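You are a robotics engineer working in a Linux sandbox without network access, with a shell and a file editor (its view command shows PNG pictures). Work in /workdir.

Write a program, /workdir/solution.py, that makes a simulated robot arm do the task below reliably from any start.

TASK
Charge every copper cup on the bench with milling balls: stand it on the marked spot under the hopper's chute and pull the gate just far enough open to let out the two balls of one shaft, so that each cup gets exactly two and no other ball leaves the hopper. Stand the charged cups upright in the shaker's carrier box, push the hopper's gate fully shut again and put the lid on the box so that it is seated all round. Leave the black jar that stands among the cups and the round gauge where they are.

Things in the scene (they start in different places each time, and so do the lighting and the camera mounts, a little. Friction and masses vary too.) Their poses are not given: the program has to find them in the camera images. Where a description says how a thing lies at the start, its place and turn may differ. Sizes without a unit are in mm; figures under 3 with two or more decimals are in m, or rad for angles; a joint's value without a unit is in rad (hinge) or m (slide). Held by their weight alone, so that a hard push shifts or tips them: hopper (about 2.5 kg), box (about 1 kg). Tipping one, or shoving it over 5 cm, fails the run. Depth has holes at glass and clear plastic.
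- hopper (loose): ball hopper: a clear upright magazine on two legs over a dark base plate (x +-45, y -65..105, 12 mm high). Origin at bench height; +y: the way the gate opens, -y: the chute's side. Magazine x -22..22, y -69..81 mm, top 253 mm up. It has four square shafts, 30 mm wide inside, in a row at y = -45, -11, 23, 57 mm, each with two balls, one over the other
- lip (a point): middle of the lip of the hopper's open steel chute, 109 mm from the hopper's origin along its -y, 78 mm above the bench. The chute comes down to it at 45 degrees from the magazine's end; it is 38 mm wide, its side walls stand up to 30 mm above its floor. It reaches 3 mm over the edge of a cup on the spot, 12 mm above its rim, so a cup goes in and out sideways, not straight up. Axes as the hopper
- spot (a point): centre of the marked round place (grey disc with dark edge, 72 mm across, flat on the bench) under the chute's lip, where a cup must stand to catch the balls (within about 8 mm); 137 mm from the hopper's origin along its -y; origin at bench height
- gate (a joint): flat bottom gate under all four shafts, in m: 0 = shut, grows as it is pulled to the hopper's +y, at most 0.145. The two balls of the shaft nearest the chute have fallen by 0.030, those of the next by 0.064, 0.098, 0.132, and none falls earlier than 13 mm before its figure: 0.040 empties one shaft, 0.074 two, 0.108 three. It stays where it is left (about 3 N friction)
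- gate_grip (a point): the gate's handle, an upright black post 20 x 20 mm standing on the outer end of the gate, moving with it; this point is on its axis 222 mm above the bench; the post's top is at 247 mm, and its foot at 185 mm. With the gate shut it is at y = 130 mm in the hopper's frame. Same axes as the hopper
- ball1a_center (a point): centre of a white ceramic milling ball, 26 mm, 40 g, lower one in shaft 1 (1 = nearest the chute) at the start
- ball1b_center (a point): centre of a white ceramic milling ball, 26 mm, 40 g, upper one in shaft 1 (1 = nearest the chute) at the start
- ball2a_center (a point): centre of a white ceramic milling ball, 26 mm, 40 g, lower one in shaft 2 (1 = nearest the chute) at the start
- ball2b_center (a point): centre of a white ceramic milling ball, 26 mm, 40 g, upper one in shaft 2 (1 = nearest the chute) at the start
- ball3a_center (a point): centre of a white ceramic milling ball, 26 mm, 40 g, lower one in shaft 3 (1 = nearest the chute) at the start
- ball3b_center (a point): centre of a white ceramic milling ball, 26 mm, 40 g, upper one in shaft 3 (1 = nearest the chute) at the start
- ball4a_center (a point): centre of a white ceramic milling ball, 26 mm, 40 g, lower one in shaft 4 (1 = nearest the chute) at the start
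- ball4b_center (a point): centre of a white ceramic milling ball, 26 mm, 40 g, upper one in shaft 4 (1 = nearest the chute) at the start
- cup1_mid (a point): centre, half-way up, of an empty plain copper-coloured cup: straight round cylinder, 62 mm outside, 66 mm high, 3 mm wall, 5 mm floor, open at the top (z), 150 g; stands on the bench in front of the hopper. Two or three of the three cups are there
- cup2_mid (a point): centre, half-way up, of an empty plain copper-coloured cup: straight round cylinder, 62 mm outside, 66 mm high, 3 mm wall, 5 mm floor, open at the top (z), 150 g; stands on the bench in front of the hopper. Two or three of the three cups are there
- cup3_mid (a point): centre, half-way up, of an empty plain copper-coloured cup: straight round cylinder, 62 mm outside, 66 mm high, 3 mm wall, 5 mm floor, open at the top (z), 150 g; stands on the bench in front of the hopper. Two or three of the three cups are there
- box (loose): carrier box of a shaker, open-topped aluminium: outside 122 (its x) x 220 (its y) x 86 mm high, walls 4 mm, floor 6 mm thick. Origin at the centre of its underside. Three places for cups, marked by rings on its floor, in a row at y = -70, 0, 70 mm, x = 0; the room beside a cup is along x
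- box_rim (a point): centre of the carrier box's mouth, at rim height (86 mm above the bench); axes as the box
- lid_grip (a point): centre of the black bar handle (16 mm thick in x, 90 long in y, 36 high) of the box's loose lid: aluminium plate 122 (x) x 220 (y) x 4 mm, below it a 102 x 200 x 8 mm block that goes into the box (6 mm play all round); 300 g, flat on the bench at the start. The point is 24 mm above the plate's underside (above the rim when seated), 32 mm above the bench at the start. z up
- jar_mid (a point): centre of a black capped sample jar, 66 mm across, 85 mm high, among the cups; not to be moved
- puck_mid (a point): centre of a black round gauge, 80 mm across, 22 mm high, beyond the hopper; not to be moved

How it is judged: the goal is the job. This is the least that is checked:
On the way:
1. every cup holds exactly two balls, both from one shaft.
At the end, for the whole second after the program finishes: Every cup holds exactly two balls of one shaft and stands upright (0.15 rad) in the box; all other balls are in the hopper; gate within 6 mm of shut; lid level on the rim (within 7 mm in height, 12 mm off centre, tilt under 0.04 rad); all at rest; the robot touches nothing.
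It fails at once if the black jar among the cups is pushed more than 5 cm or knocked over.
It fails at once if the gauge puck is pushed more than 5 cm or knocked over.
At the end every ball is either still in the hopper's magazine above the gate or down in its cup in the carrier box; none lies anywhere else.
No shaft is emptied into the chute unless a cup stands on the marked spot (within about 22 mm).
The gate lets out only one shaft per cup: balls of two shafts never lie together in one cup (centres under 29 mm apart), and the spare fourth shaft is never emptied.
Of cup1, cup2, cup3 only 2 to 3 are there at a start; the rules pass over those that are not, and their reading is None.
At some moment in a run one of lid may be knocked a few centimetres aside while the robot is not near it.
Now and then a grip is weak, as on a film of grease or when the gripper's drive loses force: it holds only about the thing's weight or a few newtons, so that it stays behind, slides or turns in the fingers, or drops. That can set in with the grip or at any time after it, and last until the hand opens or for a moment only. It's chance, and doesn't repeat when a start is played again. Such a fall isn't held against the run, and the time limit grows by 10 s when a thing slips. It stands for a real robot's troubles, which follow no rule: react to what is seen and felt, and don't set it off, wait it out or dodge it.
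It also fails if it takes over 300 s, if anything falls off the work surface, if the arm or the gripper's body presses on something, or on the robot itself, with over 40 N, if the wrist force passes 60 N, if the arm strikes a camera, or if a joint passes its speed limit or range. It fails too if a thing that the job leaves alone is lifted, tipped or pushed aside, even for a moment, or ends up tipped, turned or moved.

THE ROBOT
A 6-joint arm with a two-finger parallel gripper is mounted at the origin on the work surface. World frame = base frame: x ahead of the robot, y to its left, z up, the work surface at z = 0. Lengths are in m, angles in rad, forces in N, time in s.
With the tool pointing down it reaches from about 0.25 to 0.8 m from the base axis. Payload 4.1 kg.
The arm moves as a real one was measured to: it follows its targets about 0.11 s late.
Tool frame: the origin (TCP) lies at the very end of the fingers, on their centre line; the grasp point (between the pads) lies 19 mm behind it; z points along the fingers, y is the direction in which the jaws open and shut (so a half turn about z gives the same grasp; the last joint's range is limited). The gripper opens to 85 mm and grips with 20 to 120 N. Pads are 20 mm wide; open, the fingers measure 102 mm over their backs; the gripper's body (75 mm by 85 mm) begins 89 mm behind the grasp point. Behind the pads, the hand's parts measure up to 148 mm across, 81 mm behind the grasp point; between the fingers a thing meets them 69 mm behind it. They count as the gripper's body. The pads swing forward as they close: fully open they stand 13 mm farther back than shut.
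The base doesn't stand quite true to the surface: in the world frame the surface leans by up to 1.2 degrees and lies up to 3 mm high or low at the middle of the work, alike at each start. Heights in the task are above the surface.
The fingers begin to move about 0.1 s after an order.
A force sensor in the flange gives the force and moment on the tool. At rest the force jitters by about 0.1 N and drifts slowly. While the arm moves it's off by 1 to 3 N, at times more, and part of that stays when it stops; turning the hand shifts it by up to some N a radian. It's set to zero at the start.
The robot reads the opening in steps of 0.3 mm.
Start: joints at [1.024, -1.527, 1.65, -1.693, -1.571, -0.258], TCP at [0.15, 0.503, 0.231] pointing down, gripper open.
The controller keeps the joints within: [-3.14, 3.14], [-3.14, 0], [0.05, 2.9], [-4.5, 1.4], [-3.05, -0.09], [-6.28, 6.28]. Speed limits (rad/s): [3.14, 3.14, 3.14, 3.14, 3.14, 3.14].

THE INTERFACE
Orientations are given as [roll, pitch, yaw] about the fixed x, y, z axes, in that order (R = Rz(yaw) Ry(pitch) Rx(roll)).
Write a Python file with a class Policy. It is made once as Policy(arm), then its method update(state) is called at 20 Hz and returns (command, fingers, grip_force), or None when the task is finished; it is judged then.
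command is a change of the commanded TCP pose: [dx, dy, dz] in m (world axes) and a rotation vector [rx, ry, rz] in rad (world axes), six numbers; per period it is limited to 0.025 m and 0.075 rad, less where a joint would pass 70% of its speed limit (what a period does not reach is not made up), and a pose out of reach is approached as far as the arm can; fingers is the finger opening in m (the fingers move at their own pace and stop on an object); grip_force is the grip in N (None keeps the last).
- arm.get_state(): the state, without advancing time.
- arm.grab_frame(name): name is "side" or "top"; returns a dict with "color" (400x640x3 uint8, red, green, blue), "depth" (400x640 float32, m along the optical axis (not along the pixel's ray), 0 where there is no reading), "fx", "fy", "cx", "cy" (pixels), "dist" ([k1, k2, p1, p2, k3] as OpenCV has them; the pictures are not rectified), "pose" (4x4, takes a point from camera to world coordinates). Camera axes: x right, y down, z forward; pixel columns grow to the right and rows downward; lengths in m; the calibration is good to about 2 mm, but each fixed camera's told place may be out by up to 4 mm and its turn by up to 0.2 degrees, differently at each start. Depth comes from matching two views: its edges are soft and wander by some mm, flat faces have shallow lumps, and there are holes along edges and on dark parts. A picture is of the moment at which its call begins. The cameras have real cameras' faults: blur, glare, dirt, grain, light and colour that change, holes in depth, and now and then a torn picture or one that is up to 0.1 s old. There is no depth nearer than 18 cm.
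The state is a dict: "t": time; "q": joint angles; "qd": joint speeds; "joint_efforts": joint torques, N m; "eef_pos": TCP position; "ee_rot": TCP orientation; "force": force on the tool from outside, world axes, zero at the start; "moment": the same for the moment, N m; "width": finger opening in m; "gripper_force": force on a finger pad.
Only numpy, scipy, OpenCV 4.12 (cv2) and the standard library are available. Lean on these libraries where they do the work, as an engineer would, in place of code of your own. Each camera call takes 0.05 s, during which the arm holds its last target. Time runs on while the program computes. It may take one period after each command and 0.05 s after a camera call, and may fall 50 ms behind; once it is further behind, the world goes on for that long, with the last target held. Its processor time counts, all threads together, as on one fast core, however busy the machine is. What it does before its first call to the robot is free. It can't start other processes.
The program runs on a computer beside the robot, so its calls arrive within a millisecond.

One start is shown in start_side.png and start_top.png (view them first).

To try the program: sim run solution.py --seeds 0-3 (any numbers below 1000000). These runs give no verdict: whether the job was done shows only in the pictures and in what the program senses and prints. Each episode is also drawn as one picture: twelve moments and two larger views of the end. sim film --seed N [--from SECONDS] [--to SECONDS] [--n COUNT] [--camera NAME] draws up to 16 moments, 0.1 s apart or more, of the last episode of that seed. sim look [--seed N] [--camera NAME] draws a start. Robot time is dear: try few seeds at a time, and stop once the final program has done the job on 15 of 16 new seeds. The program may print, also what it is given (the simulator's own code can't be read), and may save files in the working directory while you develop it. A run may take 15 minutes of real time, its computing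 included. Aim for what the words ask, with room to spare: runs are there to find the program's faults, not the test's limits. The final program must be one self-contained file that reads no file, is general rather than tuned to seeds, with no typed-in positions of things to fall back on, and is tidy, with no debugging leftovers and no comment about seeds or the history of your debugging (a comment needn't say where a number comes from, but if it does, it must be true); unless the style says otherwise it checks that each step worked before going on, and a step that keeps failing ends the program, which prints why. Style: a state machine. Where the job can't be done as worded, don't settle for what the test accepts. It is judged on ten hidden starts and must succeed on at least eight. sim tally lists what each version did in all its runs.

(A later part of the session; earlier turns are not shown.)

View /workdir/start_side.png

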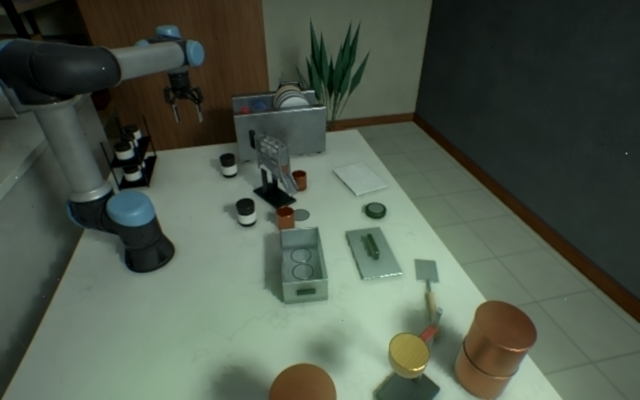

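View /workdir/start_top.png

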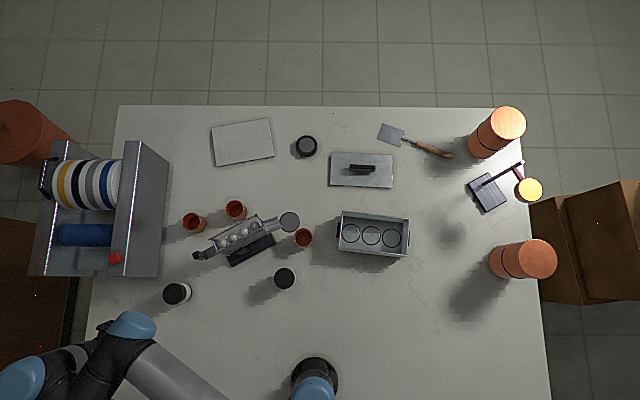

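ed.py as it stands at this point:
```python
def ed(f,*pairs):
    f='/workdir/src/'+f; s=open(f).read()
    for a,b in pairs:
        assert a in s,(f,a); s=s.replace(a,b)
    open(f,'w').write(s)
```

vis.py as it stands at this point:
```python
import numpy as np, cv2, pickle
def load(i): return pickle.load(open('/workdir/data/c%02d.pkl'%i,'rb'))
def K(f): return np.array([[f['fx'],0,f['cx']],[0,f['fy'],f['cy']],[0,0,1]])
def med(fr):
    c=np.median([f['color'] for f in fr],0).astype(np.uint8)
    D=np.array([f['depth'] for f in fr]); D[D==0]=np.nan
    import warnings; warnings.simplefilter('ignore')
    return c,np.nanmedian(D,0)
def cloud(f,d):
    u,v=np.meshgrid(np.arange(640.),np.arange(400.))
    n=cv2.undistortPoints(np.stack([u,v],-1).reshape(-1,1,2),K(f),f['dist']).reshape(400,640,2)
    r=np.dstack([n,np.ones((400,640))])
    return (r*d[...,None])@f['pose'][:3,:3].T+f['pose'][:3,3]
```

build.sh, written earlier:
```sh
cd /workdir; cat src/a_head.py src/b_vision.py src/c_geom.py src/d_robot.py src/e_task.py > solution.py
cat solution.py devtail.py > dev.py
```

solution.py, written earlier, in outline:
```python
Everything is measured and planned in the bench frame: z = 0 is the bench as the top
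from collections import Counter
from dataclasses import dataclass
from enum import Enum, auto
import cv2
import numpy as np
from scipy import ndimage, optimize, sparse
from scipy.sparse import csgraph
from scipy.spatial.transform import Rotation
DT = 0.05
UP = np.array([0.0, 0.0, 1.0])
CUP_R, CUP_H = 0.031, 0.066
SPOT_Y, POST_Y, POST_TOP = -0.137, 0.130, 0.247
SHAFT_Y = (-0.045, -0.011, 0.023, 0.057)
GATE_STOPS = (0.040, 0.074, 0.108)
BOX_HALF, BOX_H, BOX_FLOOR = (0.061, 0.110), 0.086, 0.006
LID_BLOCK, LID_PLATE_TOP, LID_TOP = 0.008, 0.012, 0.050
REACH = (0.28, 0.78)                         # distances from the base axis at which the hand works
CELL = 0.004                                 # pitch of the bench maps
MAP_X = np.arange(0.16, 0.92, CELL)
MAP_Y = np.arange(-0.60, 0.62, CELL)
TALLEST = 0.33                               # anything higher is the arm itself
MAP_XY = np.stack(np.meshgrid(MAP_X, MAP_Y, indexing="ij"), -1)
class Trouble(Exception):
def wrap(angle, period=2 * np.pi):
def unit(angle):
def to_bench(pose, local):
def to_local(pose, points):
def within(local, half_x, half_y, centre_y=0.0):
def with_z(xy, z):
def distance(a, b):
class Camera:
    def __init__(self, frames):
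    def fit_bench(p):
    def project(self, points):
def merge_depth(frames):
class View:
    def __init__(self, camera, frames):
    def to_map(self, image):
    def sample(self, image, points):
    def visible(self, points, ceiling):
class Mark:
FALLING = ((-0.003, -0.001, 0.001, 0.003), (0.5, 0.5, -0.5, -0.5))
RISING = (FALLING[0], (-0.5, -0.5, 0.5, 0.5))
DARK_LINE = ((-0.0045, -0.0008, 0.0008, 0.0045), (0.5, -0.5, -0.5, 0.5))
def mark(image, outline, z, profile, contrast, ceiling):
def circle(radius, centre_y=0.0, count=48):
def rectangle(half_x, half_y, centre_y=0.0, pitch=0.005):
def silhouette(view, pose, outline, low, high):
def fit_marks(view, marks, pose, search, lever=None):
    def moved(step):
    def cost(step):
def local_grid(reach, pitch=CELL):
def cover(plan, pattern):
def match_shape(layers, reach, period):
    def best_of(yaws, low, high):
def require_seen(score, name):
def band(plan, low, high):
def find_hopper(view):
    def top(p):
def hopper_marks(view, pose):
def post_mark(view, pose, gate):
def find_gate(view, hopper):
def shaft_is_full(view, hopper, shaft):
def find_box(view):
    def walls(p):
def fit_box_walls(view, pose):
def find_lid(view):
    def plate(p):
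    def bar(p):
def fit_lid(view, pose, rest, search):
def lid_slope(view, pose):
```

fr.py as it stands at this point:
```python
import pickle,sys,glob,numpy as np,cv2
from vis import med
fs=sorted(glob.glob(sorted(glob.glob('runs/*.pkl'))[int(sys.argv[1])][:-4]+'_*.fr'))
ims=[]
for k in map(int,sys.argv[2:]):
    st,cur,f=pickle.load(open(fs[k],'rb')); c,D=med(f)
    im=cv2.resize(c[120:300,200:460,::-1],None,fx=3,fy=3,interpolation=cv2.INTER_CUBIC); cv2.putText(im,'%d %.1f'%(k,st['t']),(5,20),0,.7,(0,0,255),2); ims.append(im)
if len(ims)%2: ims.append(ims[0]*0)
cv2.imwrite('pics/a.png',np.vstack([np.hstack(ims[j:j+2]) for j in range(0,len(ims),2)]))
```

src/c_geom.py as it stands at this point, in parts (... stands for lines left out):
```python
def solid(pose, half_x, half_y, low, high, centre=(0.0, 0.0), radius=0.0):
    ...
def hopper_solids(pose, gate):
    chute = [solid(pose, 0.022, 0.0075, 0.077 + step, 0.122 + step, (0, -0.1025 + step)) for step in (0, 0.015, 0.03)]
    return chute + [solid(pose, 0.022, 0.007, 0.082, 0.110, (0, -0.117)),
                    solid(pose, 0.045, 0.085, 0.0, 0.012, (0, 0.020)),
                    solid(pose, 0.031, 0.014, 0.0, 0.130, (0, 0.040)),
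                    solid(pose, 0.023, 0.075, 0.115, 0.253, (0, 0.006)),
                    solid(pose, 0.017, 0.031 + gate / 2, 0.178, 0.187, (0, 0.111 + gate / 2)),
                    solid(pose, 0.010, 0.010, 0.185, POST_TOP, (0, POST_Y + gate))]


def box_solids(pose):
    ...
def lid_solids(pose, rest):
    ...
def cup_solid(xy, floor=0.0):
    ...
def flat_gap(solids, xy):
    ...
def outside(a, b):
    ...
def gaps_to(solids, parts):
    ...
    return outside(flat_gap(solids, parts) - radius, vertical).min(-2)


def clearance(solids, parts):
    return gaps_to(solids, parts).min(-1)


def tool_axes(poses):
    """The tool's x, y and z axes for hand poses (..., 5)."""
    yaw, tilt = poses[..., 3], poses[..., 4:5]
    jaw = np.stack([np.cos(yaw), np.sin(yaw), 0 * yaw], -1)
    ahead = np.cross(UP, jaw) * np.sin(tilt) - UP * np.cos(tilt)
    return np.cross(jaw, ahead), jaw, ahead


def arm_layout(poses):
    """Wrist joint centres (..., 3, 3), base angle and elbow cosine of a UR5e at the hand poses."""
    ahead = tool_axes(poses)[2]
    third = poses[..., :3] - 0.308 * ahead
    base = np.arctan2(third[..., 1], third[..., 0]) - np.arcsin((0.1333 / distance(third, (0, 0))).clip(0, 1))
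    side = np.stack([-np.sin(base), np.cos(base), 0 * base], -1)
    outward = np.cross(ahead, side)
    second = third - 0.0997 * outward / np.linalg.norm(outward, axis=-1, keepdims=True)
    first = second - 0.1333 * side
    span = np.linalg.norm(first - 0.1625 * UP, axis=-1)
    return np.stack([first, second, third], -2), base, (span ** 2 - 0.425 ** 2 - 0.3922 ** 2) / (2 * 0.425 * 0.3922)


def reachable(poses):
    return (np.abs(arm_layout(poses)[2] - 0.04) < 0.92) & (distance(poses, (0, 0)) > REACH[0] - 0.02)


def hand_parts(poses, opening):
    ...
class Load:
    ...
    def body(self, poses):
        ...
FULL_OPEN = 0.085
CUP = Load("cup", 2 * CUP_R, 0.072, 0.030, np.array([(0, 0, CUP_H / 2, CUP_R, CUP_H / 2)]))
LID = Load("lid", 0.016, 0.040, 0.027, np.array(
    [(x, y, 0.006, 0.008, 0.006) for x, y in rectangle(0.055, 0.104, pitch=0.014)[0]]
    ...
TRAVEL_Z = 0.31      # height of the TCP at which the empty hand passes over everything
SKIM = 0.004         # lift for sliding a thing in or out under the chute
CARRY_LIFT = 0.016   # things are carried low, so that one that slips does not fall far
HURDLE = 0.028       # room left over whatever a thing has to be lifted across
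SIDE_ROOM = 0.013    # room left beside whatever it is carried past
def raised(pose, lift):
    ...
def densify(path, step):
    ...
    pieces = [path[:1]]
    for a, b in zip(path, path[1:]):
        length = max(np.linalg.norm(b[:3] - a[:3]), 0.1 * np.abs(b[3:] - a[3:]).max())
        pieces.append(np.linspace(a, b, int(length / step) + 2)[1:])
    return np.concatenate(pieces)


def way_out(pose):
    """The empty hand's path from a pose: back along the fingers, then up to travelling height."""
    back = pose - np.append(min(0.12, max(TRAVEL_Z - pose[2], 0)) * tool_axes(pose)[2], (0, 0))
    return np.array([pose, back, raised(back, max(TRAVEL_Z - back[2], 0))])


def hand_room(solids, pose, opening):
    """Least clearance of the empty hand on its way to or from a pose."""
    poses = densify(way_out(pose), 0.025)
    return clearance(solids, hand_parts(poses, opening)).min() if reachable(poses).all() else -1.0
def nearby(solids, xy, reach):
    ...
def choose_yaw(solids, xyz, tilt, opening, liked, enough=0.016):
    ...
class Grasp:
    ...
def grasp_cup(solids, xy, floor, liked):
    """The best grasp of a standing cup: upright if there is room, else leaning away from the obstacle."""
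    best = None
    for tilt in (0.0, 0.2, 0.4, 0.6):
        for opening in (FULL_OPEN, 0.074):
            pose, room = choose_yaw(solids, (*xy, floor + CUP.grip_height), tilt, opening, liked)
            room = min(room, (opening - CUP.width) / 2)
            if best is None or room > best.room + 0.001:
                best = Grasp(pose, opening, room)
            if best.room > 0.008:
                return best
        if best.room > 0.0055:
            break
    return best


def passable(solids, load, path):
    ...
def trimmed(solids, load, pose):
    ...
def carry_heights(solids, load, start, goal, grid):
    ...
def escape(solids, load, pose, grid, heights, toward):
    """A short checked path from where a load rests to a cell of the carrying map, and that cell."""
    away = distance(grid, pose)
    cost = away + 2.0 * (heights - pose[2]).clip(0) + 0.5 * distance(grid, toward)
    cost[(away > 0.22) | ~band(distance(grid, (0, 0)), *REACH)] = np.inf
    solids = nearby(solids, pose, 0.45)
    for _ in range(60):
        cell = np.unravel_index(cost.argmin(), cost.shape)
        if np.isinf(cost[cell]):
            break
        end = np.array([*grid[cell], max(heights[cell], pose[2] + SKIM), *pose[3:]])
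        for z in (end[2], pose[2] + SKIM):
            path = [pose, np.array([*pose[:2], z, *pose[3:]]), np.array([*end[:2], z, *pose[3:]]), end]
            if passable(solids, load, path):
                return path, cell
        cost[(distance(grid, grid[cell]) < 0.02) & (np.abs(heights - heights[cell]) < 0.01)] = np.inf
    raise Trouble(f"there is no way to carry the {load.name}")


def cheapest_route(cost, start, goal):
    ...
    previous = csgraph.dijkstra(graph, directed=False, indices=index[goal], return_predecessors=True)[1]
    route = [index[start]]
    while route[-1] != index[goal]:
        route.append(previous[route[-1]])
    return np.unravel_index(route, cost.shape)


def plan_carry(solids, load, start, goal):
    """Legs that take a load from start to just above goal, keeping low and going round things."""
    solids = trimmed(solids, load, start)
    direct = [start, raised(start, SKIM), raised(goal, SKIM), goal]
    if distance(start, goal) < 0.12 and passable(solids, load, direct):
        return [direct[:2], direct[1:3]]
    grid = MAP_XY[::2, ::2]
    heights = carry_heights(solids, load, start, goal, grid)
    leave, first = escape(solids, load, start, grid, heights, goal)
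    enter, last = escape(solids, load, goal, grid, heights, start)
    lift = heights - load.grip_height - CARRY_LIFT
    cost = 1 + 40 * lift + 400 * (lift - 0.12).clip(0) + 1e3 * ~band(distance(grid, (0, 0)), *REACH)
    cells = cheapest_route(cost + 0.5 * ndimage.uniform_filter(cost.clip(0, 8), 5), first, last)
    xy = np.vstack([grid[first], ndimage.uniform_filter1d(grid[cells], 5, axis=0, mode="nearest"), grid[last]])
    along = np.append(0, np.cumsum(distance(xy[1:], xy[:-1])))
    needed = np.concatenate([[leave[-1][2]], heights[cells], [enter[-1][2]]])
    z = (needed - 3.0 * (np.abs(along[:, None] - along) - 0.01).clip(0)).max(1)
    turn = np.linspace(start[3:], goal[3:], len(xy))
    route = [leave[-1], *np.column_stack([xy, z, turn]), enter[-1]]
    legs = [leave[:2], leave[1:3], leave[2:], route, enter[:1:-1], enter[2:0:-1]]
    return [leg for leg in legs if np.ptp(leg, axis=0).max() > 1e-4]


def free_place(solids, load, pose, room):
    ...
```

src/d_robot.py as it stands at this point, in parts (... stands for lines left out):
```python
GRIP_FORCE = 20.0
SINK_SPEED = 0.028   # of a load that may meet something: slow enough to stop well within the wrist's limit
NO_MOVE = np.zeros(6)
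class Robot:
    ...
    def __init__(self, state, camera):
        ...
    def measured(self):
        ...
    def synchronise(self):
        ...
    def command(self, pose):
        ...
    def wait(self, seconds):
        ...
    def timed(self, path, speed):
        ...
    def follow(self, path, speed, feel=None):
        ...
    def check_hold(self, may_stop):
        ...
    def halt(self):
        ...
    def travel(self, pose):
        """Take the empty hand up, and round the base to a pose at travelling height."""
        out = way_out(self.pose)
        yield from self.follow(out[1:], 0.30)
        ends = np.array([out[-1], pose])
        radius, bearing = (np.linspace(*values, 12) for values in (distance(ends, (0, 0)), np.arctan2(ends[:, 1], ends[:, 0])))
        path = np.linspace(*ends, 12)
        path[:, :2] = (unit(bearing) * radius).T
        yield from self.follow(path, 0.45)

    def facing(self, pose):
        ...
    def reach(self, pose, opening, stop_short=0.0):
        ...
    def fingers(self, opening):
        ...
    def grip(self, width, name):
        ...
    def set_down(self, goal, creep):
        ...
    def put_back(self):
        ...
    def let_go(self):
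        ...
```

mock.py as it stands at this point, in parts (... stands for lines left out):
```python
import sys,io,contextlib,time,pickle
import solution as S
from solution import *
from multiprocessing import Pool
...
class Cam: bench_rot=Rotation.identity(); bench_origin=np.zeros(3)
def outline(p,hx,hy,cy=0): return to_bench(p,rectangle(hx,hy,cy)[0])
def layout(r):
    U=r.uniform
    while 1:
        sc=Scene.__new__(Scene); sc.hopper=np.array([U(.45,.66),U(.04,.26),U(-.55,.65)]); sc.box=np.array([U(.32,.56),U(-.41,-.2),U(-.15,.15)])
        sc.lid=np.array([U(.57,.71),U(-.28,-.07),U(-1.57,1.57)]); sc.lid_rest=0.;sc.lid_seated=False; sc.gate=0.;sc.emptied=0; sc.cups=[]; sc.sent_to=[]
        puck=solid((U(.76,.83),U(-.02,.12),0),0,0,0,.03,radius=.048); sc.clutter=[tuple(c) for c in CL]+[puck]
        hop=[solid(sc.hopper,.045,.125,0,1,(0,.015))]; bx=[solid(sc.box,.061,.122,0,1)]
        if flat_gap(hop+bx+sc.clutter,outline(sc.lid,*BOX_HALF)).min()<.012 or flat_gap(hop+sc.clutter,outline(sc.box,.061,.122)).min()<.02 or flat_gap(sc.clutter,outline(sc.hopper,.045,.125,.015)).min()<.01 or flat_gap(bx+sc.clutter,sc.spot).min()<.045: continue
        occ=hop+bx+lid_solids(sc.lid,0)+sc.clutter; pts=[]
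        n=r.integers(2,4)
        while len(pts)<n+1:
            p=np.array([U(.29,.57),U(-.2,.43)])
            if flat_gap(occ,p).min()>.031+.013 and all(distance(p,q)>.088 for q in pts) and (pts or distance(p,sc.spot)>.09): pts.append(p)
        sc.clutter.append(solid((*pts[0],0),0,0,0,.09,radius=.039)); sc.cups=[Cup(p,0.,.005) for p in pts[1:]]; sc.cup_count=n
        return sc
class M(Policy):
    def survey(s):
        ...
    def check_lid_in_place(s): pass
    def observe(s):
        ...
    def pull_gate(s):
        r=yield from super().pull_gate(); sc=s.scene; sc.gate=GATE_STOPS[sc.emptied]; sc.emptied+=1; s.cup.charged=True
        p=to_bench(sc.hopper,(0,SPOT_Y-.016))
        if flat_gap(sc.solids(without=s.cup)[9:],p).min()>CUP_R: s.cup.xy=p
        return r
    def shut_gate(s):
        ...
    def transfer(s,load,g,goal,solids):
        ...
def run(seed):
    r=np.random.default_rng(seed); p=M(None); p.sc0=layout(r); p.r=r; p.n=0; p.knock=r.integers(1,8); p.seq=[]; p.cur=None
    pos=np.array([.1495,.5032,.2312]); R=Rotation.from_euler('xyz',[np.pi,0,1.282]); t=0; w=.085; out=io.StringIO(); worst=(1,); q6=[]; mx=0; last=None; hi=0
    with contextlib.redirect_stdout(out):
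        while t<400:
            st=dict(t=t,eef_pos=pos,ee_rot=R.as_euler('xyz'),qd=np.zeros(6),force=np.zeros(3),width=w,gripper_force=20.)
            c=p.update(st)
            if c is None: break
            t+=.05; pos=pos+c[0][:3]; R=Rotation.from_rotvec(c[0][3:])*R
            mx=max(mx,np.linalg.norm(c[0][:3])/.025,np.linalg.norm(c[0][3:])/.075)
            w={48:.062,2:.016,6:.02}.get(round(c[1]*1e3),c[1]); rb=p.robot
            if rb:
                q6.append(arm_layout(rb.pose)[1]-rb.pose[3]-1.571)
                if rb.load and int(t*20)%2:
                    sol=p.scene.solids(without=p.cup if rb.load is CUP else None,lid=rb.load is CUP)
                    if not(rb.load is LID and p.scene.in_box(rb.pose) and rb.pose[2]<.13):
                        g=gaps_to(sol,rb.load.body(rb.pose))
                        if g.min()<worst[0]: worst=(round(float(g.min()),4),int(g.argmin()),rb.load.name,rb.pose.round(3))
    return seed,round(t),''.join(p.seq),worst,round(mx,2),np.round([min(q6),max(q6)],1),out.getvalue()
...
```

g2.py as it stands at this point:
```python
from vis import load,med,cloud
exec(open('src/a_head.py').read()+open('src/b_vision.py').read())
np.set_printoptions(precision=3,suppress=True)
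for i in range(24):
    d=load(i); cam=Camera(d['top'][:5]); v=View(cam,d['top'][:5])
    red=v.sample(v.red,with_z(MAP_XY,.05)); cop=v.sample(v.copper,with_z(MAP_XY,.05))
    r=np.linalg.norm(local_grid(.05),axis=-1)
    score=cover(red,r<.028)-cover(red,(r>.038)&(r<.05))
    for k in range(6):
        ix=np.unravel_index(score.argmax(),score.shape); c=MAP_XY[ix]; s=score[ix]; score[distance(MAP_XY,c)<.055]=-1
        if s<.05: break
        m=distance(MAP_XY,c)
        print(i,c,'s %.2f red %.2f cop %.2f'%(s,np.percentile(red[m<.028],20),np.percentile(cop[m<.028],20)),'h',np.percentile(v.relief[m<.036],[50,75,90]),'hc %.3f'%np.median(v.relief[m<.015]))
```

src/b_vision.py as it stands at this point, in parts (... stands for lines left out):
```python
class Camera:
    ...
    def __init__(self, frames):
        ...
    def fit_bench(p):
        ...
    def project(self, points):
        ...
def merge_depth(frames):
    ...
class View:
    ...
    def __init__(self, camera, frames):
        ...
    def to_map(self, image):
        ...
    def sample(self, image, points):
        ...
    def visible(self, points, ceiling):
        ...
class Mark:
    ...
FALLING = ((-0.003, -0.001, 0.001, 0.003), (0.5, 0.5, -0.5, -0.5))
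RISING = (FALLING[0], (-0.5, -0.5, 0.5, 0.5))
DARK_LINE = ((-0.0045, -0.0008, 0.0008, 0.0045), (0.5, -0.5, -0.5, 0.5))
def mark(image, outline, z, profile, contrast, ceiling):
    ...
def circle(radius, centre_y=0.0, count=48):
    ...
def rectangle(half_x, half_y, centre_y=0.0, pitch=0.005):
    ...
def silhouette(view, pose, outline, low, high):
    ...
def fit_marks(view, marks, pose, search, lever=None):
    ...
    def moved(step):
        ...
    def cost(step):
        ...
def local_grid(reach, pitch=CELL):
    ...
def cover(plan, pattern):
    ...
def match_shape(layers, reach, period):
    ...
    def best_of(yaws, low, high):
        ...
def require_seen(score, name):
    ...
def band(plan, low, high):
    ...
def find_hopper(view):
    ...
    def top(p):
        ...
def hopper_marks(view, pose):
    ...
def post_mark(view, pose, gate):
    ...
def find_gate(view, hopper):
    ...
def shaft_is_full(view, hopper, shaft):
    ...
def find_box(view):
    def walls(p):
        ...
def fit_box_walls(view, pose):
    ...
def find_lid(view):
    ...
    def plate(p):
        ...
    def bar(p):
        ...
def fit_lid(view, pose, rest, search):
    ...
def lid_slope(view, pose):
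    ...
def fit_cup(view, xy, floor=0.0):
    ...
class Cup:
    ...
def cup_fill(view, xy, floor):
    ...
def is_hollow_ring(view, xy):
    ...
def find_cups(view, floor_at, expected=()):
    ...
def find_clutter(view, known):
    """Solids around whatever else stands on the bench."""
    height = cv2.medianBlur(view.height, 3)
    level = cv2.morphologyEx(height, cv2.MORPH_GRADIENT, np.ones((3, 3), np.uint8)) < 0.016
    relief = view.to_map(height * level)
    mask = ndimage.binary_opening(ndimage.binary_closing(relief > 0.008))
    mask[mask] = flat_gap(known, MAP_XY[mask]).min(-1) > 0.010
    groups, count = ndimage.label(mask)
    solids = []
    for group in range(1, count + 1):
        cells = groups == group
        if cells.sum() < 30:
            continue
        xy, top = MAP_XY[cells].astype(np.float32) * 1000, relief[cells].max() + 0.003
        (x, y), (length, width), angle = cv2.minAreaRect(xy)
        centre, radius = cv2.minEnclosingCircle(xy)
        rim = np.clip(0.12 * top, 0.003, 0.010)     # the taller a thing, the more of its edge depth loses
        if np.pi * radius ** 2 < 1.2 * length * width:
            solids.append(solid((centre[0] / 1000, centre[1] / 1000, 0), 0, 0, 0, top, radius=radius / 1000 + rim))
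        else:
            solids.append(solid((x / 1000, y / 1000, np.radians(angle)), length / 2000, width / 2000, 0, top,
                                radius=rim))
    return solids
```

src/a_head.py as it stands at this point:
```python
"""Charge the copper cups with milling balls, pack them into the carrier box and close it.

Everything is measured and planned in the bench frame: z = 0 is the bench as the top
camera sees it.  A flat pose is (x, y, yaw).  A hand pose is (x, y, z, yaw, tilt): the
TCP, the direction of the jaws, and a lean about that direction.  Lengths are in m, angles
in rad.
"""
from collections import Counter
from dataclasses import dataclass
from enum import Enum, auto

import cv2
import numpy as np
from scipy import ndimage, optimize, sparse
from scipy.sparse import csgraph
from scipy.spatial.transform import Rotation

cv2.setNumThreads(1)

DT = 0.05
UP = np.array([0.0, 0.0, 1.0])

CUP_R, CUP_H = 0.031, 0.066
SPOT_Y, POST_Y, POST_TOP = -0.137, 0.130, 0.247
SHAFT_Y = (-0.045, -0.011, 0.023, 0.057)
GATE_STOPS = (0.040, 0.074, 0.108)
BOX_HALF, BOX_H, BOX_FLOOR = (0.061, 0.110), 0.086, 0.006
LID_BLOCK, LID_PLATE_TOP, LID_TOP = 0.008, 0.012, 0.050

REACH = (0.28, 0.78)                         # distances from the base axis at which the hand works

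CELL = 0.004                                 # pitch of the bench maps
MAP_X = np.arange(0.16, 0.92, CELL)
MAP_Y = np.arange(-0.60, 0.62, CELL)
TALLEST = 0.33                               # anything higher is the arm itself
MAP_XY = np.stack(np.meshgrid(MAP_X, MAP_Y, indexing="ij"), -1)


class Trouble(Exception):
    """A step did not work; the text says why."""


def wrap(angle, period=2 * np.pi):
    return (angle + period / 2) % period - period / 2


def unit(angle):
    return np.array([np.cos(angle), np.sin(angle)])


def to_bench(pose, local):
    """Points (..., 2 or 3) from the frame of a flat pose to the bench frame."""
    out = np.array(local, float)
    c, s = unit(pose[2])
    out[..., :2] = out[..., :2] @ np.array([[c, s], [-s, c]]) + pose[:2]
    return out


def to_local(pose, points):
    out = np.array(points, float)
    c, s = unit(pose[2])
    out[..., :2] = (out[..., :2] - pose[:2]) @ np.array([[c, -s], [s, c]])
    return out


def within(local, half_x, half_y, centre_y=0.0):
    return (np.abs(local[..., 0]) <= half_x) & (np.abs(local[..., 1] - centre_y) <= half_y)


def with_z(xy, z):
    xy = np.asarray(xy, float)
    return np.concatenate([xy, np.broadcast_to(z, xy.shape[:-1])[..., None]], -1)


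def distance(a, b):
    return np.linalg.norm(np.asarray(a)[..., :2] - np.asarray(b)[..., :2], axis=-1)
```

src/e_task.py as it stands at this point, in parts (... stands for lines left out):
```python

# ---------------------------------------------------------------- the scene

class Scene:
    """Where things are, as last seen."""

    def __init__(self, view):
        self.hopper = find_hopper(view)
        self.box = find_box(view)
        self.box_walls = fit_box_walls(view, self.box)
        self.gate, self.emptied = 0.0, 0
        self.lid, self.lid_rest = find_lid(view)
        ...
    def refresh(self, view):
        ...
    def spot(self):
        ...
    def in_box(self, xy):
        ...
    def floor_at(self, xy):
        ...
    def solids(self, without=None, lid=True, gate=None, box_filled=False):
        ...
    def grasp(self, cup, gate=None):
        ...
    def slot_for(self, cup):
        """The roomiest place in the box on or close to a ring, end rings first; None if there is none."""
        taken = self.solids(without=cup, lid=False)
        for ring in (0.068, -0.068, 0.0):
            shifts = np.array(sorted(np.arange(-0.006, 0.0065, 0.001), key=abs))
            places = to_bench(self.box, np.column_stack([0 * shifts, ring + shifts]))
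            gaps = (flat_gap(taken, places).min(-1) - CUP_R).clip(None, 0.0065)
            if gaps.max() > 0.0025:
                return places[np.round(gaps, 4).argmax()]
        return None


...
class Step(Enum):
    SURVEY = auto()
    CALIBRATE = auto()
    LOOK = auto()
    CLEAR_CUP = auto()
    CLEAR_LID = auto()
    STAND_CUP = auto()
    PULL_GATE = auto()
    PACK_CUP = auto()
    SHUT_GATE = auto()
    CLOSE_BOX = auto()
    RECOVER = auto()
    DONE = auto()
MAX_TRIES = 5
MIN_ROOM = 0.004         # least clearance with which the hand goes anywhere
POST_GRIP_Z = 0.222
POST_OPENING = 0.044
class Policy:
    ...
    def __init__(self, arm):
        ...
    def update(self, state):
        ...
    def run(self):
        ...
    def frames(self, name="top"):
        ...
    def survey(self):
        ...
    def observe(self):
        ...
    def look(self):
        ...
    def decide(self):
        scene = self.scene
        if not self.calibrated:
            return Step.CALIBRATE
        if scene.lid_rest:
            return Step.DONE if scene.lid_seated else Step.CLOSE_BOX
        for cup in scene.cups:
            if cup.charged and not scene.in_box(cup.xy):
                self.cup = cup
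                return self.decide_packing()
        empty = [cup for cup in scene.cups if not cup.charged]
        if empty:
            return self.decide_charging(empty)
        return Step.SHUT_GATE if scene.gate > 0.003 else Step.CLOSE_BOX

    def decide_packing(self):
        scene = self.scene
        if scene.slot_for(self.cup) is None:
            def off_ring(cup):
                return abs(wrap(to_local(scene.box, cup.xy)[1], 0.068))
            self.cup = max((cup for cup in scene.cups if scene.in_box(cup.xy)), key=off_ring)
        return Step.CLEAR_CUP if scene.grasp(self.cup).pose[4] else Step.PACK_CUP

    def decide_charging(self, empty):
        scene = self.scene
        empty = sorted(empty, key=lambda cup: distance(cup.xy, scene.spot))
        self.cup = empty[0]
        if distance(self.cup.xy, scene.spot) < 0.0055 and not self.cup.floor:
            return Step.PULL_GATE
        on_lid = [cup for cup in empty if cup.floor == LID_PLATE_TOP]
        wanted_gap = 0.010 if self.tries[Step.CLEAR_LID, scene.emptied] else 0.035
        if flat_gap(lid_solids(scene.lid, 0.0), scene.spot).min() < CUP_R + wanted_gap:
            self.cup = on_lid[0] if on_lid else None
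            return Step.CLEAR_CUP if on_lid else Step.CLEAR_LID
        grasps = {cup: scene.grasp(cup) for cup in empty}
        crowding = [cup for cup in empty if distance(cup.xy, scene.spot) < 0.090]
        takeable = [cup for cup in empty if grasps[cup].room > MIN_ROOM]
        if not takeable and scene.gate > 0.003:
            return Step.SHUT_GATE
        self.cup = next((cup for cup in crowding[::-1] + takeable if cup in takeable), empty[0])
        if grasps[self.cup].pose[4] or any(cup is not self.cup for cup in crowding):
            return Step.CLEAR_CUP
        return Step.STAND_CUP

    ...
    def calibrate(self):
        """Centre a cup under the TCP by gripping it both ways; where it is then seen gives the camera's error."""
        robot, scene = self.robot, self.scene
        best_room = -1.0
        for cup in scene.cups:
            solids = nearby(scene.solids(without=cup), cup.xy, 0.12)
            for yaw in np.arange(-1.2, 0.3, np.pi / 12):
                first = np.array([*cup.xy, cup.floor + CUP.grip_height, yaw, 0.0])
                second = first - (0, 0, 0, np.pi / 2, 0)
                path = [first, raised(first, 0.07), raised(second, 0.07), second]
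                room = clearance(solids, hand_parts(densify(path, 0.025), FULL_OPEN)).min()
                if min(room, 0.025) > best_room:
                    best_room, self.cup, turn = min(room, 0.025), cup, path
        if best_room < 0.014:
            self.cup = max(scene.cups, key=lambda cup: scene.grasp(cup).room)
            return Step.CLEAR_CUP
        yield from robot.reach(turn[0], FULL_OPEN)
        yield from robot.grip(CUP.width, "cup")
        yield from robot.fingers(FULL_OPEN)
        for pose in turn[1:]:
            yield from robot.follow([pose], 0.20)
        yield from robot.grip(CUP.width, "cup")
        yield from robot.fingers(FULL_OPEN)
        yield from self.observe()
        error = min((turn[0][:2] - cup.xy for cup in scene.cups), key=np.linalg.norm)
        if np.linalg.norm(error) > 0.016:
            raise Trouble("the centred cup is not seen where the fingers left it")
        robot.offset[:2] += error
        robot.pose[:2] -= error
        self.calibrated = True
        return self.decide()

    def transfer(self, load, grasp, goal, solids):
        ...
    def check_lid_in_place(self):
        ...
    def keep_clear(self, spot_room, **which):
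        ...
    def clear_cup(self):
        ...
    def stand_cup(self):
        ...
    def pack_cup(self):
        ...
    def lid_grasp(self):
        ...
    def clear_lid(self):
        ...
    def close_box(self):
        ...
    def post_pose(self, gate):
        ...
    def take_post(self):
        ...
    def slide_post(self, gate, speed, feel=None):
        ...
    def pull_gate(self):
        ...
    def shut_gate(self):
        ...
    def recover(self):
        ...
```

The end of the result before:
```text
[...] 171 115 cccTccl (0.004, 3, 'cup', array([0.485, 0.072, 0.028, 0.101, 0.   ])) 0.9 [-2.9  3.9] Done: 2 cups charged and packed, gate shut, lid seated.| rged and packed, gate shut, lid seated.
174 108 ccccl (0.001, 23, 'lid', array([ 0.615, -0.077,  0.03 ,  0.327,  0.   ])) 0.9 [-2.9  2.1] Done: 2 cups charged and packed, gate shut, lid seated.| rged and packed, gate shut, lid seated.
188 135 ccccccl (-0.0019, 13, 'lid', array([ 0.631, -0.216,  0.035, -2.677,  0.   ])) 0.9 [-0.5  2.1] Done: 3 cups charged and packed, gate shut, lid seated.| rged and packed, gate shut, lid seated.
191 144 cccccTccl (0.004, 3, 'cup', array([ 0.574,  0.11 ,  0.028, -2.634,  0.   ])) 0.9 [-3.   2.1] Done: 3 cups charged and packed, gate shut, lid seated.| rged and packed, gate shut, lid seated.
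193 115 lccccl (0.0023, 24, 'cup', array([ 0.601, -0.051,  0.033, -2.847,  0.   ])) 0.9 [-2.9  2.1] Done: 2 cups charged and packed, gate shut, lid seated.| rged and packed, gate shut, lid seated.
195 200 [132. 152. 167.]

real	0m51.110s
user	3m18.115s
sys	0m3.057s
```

```bash
cd /workdir; cat > d2.py <<'E'
from mock import *
import mock
np.set_printoptions(precision=3,suppress=True,linewidth=200)
last={}
oe=S.escape
def esc(sol,load,pose,grid,h,tw):
    try: return oe(sol,load,pose,grid,h,tw)
    except Trouble: last['e']=(pose,sol,load); raise
S.escape=esc
oi=M.__init__
def ini(s,a): oi(s,a); last['p']=s
M.__init__=ini
def px(p): return tuple(np.rint([(0.6-p[1])*550,(0.9-p[0])*550]).astype(int).tolist())
ims=[]
for seed in map(int,sys.argv[1:]):
    last.clear(); x=run(seed); sc=last['p'].scene; print(seed,x[2],'lid',sc.lid,'hop',sc.hopper,x[-1][:80])
    if 'e' in last: pose,sol,load=last['e']; print(pose,gaps_to(sol,load.body(pose)),reachable(raised(pose,.11)))
    Sx=sc.solids(); im=np.full((400,660,3),255,np.uint8)
    G=np.stack(np.meshgrid(.9-np.arange(400)/550,.6-np.arange(660)/550,indexing='ij'),-1)
    H=np.where(flat_gap(Sx,G)<0,Sx[:,7],0).max(-1); im[H>0]=cv2.applyColorMap((H/.27*255).clip(0,255).astype(np.uint8),cv2.COLORMAP_TURBO)[H>0]
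    cv2.circle(im,px(sc.spot),19,(0,0,0)); cv2.putText(im,str(seed),(5,20),0,.7,(0,0,255),2); ims.append(im)
while len(ims)%3: ims.append(ims[0]*0)
cv2.imwrite('pics/a.png',np.vstack([np.hstack(ims[j:j+3]) for j in range(0,len(ims),3)]))
E
python3 d2.py 86 129 96 98 104 111
```

View /workdir/pics/a.png

```text
86 cccTcccclllll lid [ 0.734 -0.272 -0.301] hop [0.579 0.079 0.189] 140.3 s: there is no room to grasp the lid (in CLOSE_BOX)
140.7 s: there is no r
129 cccclllll lid [ 0.748 -0.229 -0.544] hop [0.566 0.089 0.024] 89.4 s: there is no room to grasp the lid (in CLOSE_BOX)
89.8 s: there is no roo
96 cccccc lid [ 0.569 -0.03   1.284] hop [0.603 0.201 0.108] 31.2 s: there is no way to carry the cup (in PACK_CUP)
31.6 s: there is no way t
[0.618 0.067 0.03  0.108 0.   ] [0.008 0.011 0.025 0.005 0.039 0.13  0.026 0.175 0.237 0.239 0.35  0.362 0.214 0.214 0.224 0.397 0.379 0.47  0.413 0.117 0.473 0.414 0.073 0.191 0.214 0.015 0.068 0.19  0.256] True
98 ccccc lid [ 0.645 -0.172 -1.487] hop [ 0.455  0.094 -0.073] 10.4 s: there is no way to carry the cup (in STAND_CUP)
10.8 s: there is no way 
[ 0.445 -0.041  0.03  -3.215  0.   ] [0.008 0.011 0.025 0.005 0.039 0.13  0.026 0.176 0.19  0.069 0.247 0.251 0.036 0.031 0.019 0.406 0.457 0.396 0.412 0.318 0.522 0.412 0.245 0.337 0.031 0.086 0.159 0.356] True
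104 cccccccc lid [ 0.594 -0.069  0.189] hop [0.563 0.206 0.44 ] 67.1 s: there is no way to carry the cup (in PACK_CUP)
67.5 s: there is no way t
[0.621 0.084 0.03  0.44  0.   ] [0.008 0.011 0.026 0.005 0.039 0.13  0.026 0.164 0.24  0.274 0.382 0.397 0.233 0.233 0.245 0.389 0.365 0.484 0.426 0.102 0.482 0.429 0.111 0.153 0.233 0.004 0.08  0.263] True
111 ccTcccTcl lid [ 0.348 -0.331 -0.006] hop [ 0.493  0.058 -0.338] Done: 2 cups charged and packed, gate shut, lid seated.
```

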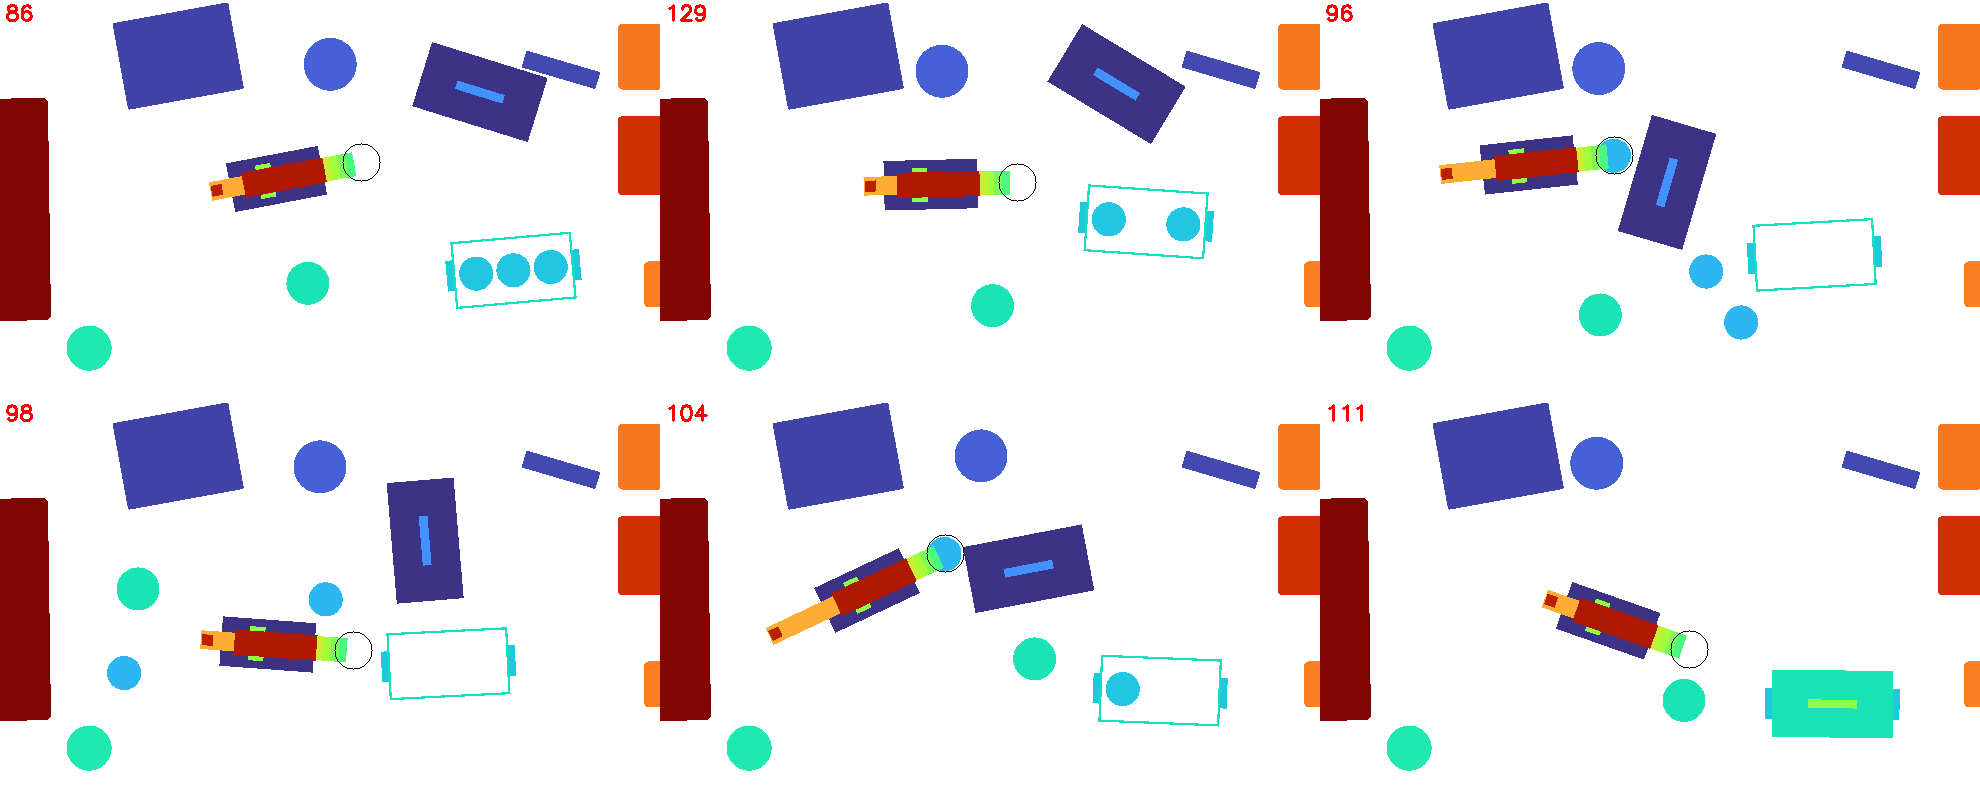

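```bash
cd /workdir; python3 - <<'E'
from ed import ed
ed('c_geom.py',
('''    return chute + [solid(pose, 0.022, 0.007, 0.082, 0.110, (0, -0.117)),
''','''    return chute + [solid(pose, 0.022, 0.004, 0.084, 0.101, (0, -0.120)),
                    solid(pose, 0.022, 0.004, 0.078, 0.109, (0, -0.112)),
'''),
('''def way_out(pose):
    """The empty hand's path from a pose: back along the fingers, then up to travelling height."""
    back = pose - np.append(min(0.12, max(TRAVEL_Z - pose[2], 0)) * tool_axes(pose)[2], (0, 0))
    return np.array([pose, back, raised(back, max(TRAVEL_Z - back[2], 0))])
''','''def travel_height(xy):
    """The travelling height, or as near to it as the arm reaches with the tool pointing down."""
    outward = np.sqrt(distance(xy, (0, 0)) ** 2 - WRIST_SIDE ** 2) - WRIST_OUT
    return np.minimum(TRAVEL_Z, SHOULDER_Z - TOOL_LENGTH + np.sqrt((0.803 ** 2 - outward ** 2).clip(0)))


def way_out(pose):
    """The empty hand's path from a pose: back along the fingers, then up to travelling height."""
    back = pose - np.append(np.clip(travel_height(pose) - pose[2], 0, 0.12) * tool_axes(pose)[2], (0, 0))
    return np.array([pose, back, raised(back, max(travel_height(back) - back[2], 0))])
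'''),
("poses[..., :3] - 0.308 * ahead","poses[..., :3] - TOOL_LENGTH * ahead"),
("(0.1333 / distance","(WRIST_SIDE / distance"),("third - 0.0997 *","third - WRIST_OUT *"),("second - 0.1333 *","second - WRIST_SIDE *"),
("first - 0.1625 * UP","first - SHOULDER_Z * UP"),
("    return np.stack([first, second, third], -2), base, (span ** 2 - 0.425 ** 2 - 0.3922 ** 2) / (2 * 0.425 * 0.3922)",
 "    elbow = (span ** 2 - UPPER_ARM ** 2 - FOREARM ** 2) / (2 * UPPER_ARM * FOREARM)\n    return np.stack([first, second, third], -2), base, elbow"),
("def tool_axes(","SHOULDER_Z, UPPER_ARM, FOREARM, WRIST_SIDE, WRIST_OUT = 0.1625, 0.425, 0.3922, 0.1333, 0.0997\nTOOL_LENGTH = 0.308    # from the last two joints' crossing to the TCP\n\n\ndef tool_axes("),
("(np.abs(arm_layout(poses)[2] - 0.04) < 0.92)","band(arm_layout(poses)[2], -0.88, 0.96)"),
("    for _ in range(60):","    for _ in range(100):"),
('''        for z in (end[2], pose[2] + SKIM):
            path = [pose, np.array([*pose[:2], z, *pose[3:]]), np.array([*end[:2], z, *pose[3:]]), end]
''','''        for share in np.unique((np.array([0.0, 0.3, 0.03, 0.055]) / (away[cell] + 1e-6)).clip(0, 1)):
            slid = np.array([*pose[:2] + share * (end - pose)[:2], pose[2] + SKIM, *pose[3:]])
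            path = [pose, raised(pose, SKIM), slid, raised(slid, end[2] - slid[2]), end]
'''),
('''    legs = [leave[:2], leave[1:3], leave[2:], route, enter[:1:-1], enter[2:0:-1]]
    return [leg for leg in legs if np.ptp(leg, axis=0).max() > 1e-4]
''','''    return straight_legs(leave) + [route] + straight_legs(enter[:0:-1])
'''),
("        return [direct[:2], direct[1:3]]","        return straight_legs(direct[:3])"),
("def plan_carry(",'''def straight_legs(path):
    """A path of level and vertical moves, split where it turns from one to the other."""
    legs = []
    for a, b in zip(path, path[1:]):
        if legs and distance(legs[-1][0], b) < 1e-6:
            legs[-1][1] = b
        elif np.abs(b - a).max() > 1e-6:
            legs.append([a, b])
    return legs


def plan_carry('''),
("if best.room > 0.0055:","if best.room > 0.005:"))
ed('d_robot.py',
('''        radius, bearing = (np.linspace(*values, 12) for values in (distance(ends, (0, 0)), np.arctan2(ends[:, 1], ends[:, 0])))
        path = np.linspace(*ends, 12)
        path[:, :2] = (unit(bearing) * radius).T
''','''        path = np.linspace(*ends, 16)
        bearings = np.linspace(*np.arctan2(ends[:, 1], ends[:, 0]), len(path))
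        path[:, :2] = (unit(bearings) * np.linspace(*distance(ends, (0, 0)), len(path))).T
        path[1:-1, 2] = travel_height(path[1:-1])
'''))
E
sed -i 's/without=s.cup)\[9:\]/without=s.cup)[10:]/; s/if g.min()<worst\[0\]/if g.min()<worst[0] and g.min()<gaps_to(sol,rb.load.body(rb.trail[0]))[g.argmin()]-.0015/' mock.py
bash build.sh; time OMP_NUM_THREADS=1 OPENBLAS_NUM_THREADS=1 python3 mock.py 0 500 | grep -v "T.* (0.00[3-9].*Done"
```

```text
96 33 cccccc (0.0064, 0, 'cup', array([ 0.618,  0.067,  0.026, -3.034,  0.   ])) 0.9 [-1.5  2.3] 31.4 s: there is no way to carry the cup (in PACK_CUP)|31.8 s: there is no way to carry the cup (in PACK_CUP)| no way to carry the cup (in PACK_CUP).
98 12 ccccc (1,) 0.9 [-0.3  2.1] 10.4 s: there is no way to carry the cup (in STAND_CUP)|10.8 s: there is no way to carry the cup (in STAND_CUP no way to carry the cup (in STAND_CUP).
104 70 cccccccc (0.0064, 0, 'cup', array([0.621, 0.084, 0.026, 0.44 , 0.   ])) 0.9 [-2.9  2. ] 67.6 s: there is no way to carry the cup (in PACK_CUP)|68.0 s: there is no way to carry the cup (in PACK_CUP)| no way to carry the cup (in PACK_CUP).
111 108 ccccl (-0.0, 4, 'cup', array([ 0.448, -0.07 ,  0.026, -0.6  ,  0.   ])) 0.9 [-3.   2.5] Done: 2 cups charged and packed, gate shut, lid seated.| rged and packed, gate shut, lid seated.
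326 30 cccccc (0.0064, 0, 'cup', array([ 0.418, -0.026,  0.026, -3.506,  0.   ])) 0.9 [-0.3  2.8] 28.5 s: there is no way to carry the cup (in PACK_CUP)|28.9 s: there is no way to carry the cup (in PACK_CUP)| no way to carry the cup (in PACK_CUP).
392 42 ccccccc (0.0064, 0, 'cup', array([ 0.573,  0.017,  0.026, -2.595,  0.   ])) 0.9 [-1.9  3.5] 39.9 s: there is no way to carry the cup (in PACK_CUP)|40.3 s: there is no way to carry the cup (in PACK_CUP)| no way to carry the cup (in PACK_CUP).
487 41 lcccccc (0.0064, 0, 'cup', array([ 0.625, -0.027,  0.026, -2.638,  0.   ])) 0.9 [-1.4  2.1] 39.3 s: there is no way to carry the cup (in PACK_CUP)|39.7 s: there is no way to carry the cup (in PACK_CUP)| no way to carry the cup (in PACK_CUP).
495 32 cccccc (0.0064, 0, 'cup', array([ 0.601, -0.08 ,  0.026, -3.375,  0.   ])) 0.9 [-0.6  2.7] 30.2 s: there is no way to carry the cup (in PACK_CUP)|30.6 s: there is no way to carry the cup (in PACK_CUP)| no way to carry the cup (in PACK_CUP).
493 500 [124.5 152.  168. ]

real	2m13.352s
user	8m40.598s
sys	0m8.137s
```

```bash
cd /workdir; python3 - <<'E'
from ed import ed
ed('b_vision.py',
('''        if np.pi * radius ** 2 < 1.2 * length * width:
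''','''        if abs(top - JAR_H - 0.005) < 0.01 and abs(radius / 1000 - JAR_R + 0.005) < 0.005:
            solids.append(solid((*xy.mean(0) / 1000, 0), 0, 0, 0, top, radius=JAR_R + 0.002))
        elif np.pi * radius ** 2 < 1.2 * length * width:
'''))
ed('a_head.py',("SPOT_Y, POST_Y","JAR_R, JAR_H = 0.033, 0.085\nSPOT_Y, POST_Y"))
ed('e_task.py',
('''        for cup in scene.cups:
            if cup.charged and not scene.in_box(cup.xy):
                self.cup = cup
                return self.decide_packing()
        empty = [cup for cup in scene.cups if not cup.charged]
        if empty:
            return self.decide_charging(empty)
        return Step.SHUT_GATE if scene.gate > 0.003 else Step.CLOSE_BOX
''','''        empty = [cup for cup in scene.cups if not cup.charged]
        unpacked = [cup for cup in scene.cups if cup.charged and not scene.in_box(cup.xy)]
        if not empty and not unpacked:
            return Step.SHUT_GATE if scene.gate > 0.003 else Step.CLOSE_BOX
        if self.lid_in_the_way():
            return Step.CLEAR_LID
        return self.decide_packing(unpacked[0]) if unpacked else self.decide_charging(empty)

    def lid_in_the_way(self):
        """Whether the lid lies so near the spot that it would hinder a cup, and no cup stands on it."""
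        scene = self.scene
        wanted_gap = 0.010 if self.tries[Step.CLEAR_LID, scene.emptied] > 2 else 0.035
        return (flat_gap(lid_solids(scene.lid, 0.0), scene.spot).min() < CUP_R + wanted_gap
                and all(cup.floor != LID_PLATE_TOP for cup in scene.cups))
'''),
('''    def decide_packing(self):
        scene = self.scene
        if scene.slot_for(self.cup) is None:
            def off_ring(cup):
                return abs(wrap(to_local(scene.box, cup.xy)[1], 0.068))
            self.cup = max((cup for cup in scene.cups if scene.in_box(cup.xy)), key=off_ring)
''','''    def decide_packing(self, cup):
        """Pack the cup, unless one that fell into the box off its ring has to be put right first."""
        scene, self.cup = self.scene, cup
        if scene.slot_for(cup) is None:
            packed = [other for other in scene.cups if scene.in_box(other.xy)]
            self.cup = max(packed, key=lambda other: abs(wrap(to_local(scene.box, other.xy)[1], RING_Y)), default=cup)
'''),
('''        on_lid = [cup for cup in empty if cup.floor == LID_PLATE_TOP]
        wanted_gap = 0.010 if self.tries[Step.CLEAR_LID, scene.emptied] else 0.035
        if flat_gap(lid_solids(scene.lid, 0.0), scene.spot).min() < CUP_R + wanted_gap:
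            self.cup = on_lid[0] if on_lid else None
            return Step.CLEAR_CUP if on_lid else Step.CLEAR_LID
''',''),
("if grasps[self.cup].pose[4] or any(","if grasps[self.cup].pose[4] or self.cup.floor or any("),
("for ring in (0.068, -0.068, 0.0):","for ring in (RING_Y, -RING_Y, 0.0):"),
("# ---------------------------------------------------------------- the scene\n","# ---------------------------------------------------------------- the scene\n\nRING_Y = 0.068    # a little inside the end rings, which evens out the gaps to the walls and between cups\n\n"))
E
sed -i 's/distance(p,sc.spot)>.09/distance(p,sc.spot)>.072/; s/radius=.039/radius=.035/; s/sc.spot).min()<.045/sc.spot).min()<.06/' mock.py
bash build.sh; cat > g7.py <<'E'
from vis import load
from solution import *
np.set_printoptions(precision=3,suppress=True,linewidth=200)
for i in range(24):
    d=load(i); cam=Camera(d['top'][:5]); v=View(cam,d['top'][:5]); sc=Scene(v); c=np.array(sc.clutter); j=c[(c[:,7]>.07)&(c[:,7]<.11)]
    o=[]
    for s in j:
        w=circle(JAR_R); p=np.array([*s[:2],0]); q,cl=fit_marks(v,[mark(v.light,w,.085,RISING,.6,.11)],p,.006); o.append(((q-p)[:2]*1e3).round(1))
    print(i,j[:,5],distance(j,sc.spot),o)
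E
python3 g7.py; time OMP_NUM_THREADS=1 OPENBLAS_NUM_THREADS=1 python3 mock.py 0 500 | grep -v "T.* (0.00[3-9].*Done"
```

```text
0 [0.035 0.035] [0.62  0.224] [array([-0.3,  8.3]), array([-0.8, -1.7])]
1 [0.035 0.035] [0.453 0.26 ] [array([-1.4,  6.6]), array([0.3, 0.4])]
2 [0.035 0.035] [0.614 0.269] [array([-0.9,  4.8]), array([-0.2,  2.2])]
3 [0.035 0.035] [0.644 0.38 ] [array([0.5, 6.3]), array([-0.3,  2. ])]
4 [0.035 0.035] [0.471 0.28 ] [array([-2.1,  6.5]), array([-0. ,  0.6])]
5 [0.035 0.035] [0.511 0.245] [array([-2.2,  4.7]), array([0.2, 2.2])]
6 [0.035 0.035] [0.575 0.148] [array([-1.9,  3.7]), array([1.5, 1.5])]
7 [0.035 0.035] [0.514 0.358] [array([3.1, 6.3]), array([-0.7, -0.2])]
8 [0.035 0.035] [0.506 0.237] [array([-0.4,  5. ]), array([1.2, 0.3])]
9 [0.035 0.035] [0.623 0.265] [array([-0.3,  5.6]), array([-0. ,  0.4])]
10 [0.035 0.035] [0.606 0.284] [array([-0.6,  8.1]), array([-0.3, -0.7])]
11 [0.035 0.035] [0.552 0.165] [array([1.3, 5.7]), array([-1.3, -2.1])]
12 [0.035 0.035] [0.404 0.294] [array([0.1, 5.7]), array([3.9, 5.7])]
13 [0.035 0.035] [0.593 0.42 ] [array([-3.1,  5.9]), array([-1.5, -1.6])]
14 [0.035 0.035] [0.594 0.359] [array([-0.7,  3.3]), array([1.4, 3.3])]
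15 [0.035 0.035] [0.397 0.117] [array([-0.9,  5.4]), array([ 1.6, -2.1])]
16 [0.035 0.035] [0.549 0.314] [array([-0.8, -2.9]), array([ 2. , -1.9])]
17 [0.035 0.035] [0.534 0.24 ] [array([-0.7,  5.3]), array([ 2.7, -2.1])]
18 [0.035 0.035] [0.512 0.252] [array([-1.7,  5.7]), array([ 0.5, -1.8])]
19 [0.035 0.035] [0.434 0.161] [array([1.7, 3.8]), array([0.5, 3.6])]
20 [0.035 0.035] [0.469 0.258] [array([-0. ,  6.3]), array([ 0.6, -0.8])]
21 [0.035 0.035] [0.502 0.338] [array([-1.8,  5.5]), array([-0.6,  0.8])]
22 [0.035 0.035] [0.61  0.396] [array([1.1, 6.5]), array([-1.4,  0.5])]
23 [0.035 0.035] [0.528 0.173] [array([1.9, 6.1]), array([-0.6,  0.6])]
58 13  (1,) 0.9 [-0.3  2.1] 10.7 s: there is no room for the hand at the spot (in STAND_CUP)|11.1 s: there is no room for the hand at the  or the hand at the spot (in STAND_CUP).
99 32 lcclccc (1,) 0.9 [-1.5  2.1] 21.3 s: there is no way to carry the cup (in STAND_CUP)|21.7 s: there is no way to carry the cup (in STAND_CUP no way to carry the cup (in STAND_CUP).
214 13 ccccc (1,) 0.9 [-0.3  2.1] 10.5 s: there is no way to carry the cup (in STAND_CUP)|10.9 s: there is no way to carry the cup (in STAND_CUP no way to carry the cup (in STAND_CUP).
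216 13  (1,) 0.9 [-1.1  0.5] 11.3 s: there is no room for the hand at the spot (in STAND_CUP)|11.7 s: there is no room for the hand at the  or the hand at the spot (in STAND_CUP).
335 14  (1,) 0.9 [-2.  1.] 11.6 s: there is no room for the hand at the spot (in STAND_CUP)|12.0 s: there is no room for the hand at the  or the hand at the spot (in STAND_CUP).
356 13 ccccc (1,) 0.9 [-1.   0.6] 11.3 s: there is no way to carry the cup (in STAND_CUP)|11.7 s: there is no way to carry the cup (in STAND_CUP no way to carry the cup (in STAND_CUP).
378 13 ccccc (1,) 0.9 [-0.7  1.8] 11.2 s: there is no way to carry the cup (in STAND_CUP)|11.6 s: there is no way to carry the cup (in STAND_CUP no way to carry the cup (in STAND_CUP).
405 13  (1,) 0.9 [-1.6  0.8] 11.1 s: there is no room for the hand at the spot (in STAND_CUP)|11.5 s: there is no room for the hand at the  or the hand at the spot (in STAND_CUP).
406 13 ccccc (1,) 0.9 [-0.5  2.1] 11.1 s: there is no way to carry the cup (in STAND_CUP)|11.5 s: there is no way to carry the cup (in STAND_CUP no way to carry the cup (in STAND_CUP).
437 14  (1,) 0.9 [-1.5  1.3] 12.2 s: there is no room for the hand at the spot (in STAND_CUP)|12.6 s: there is no room for the hand at the  or the hand at the spot (in STAND_CUP).
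490 500 [124. 152. 167.]

real	2m12.577s
user	8m37.917s
sys	0m8.102s
```

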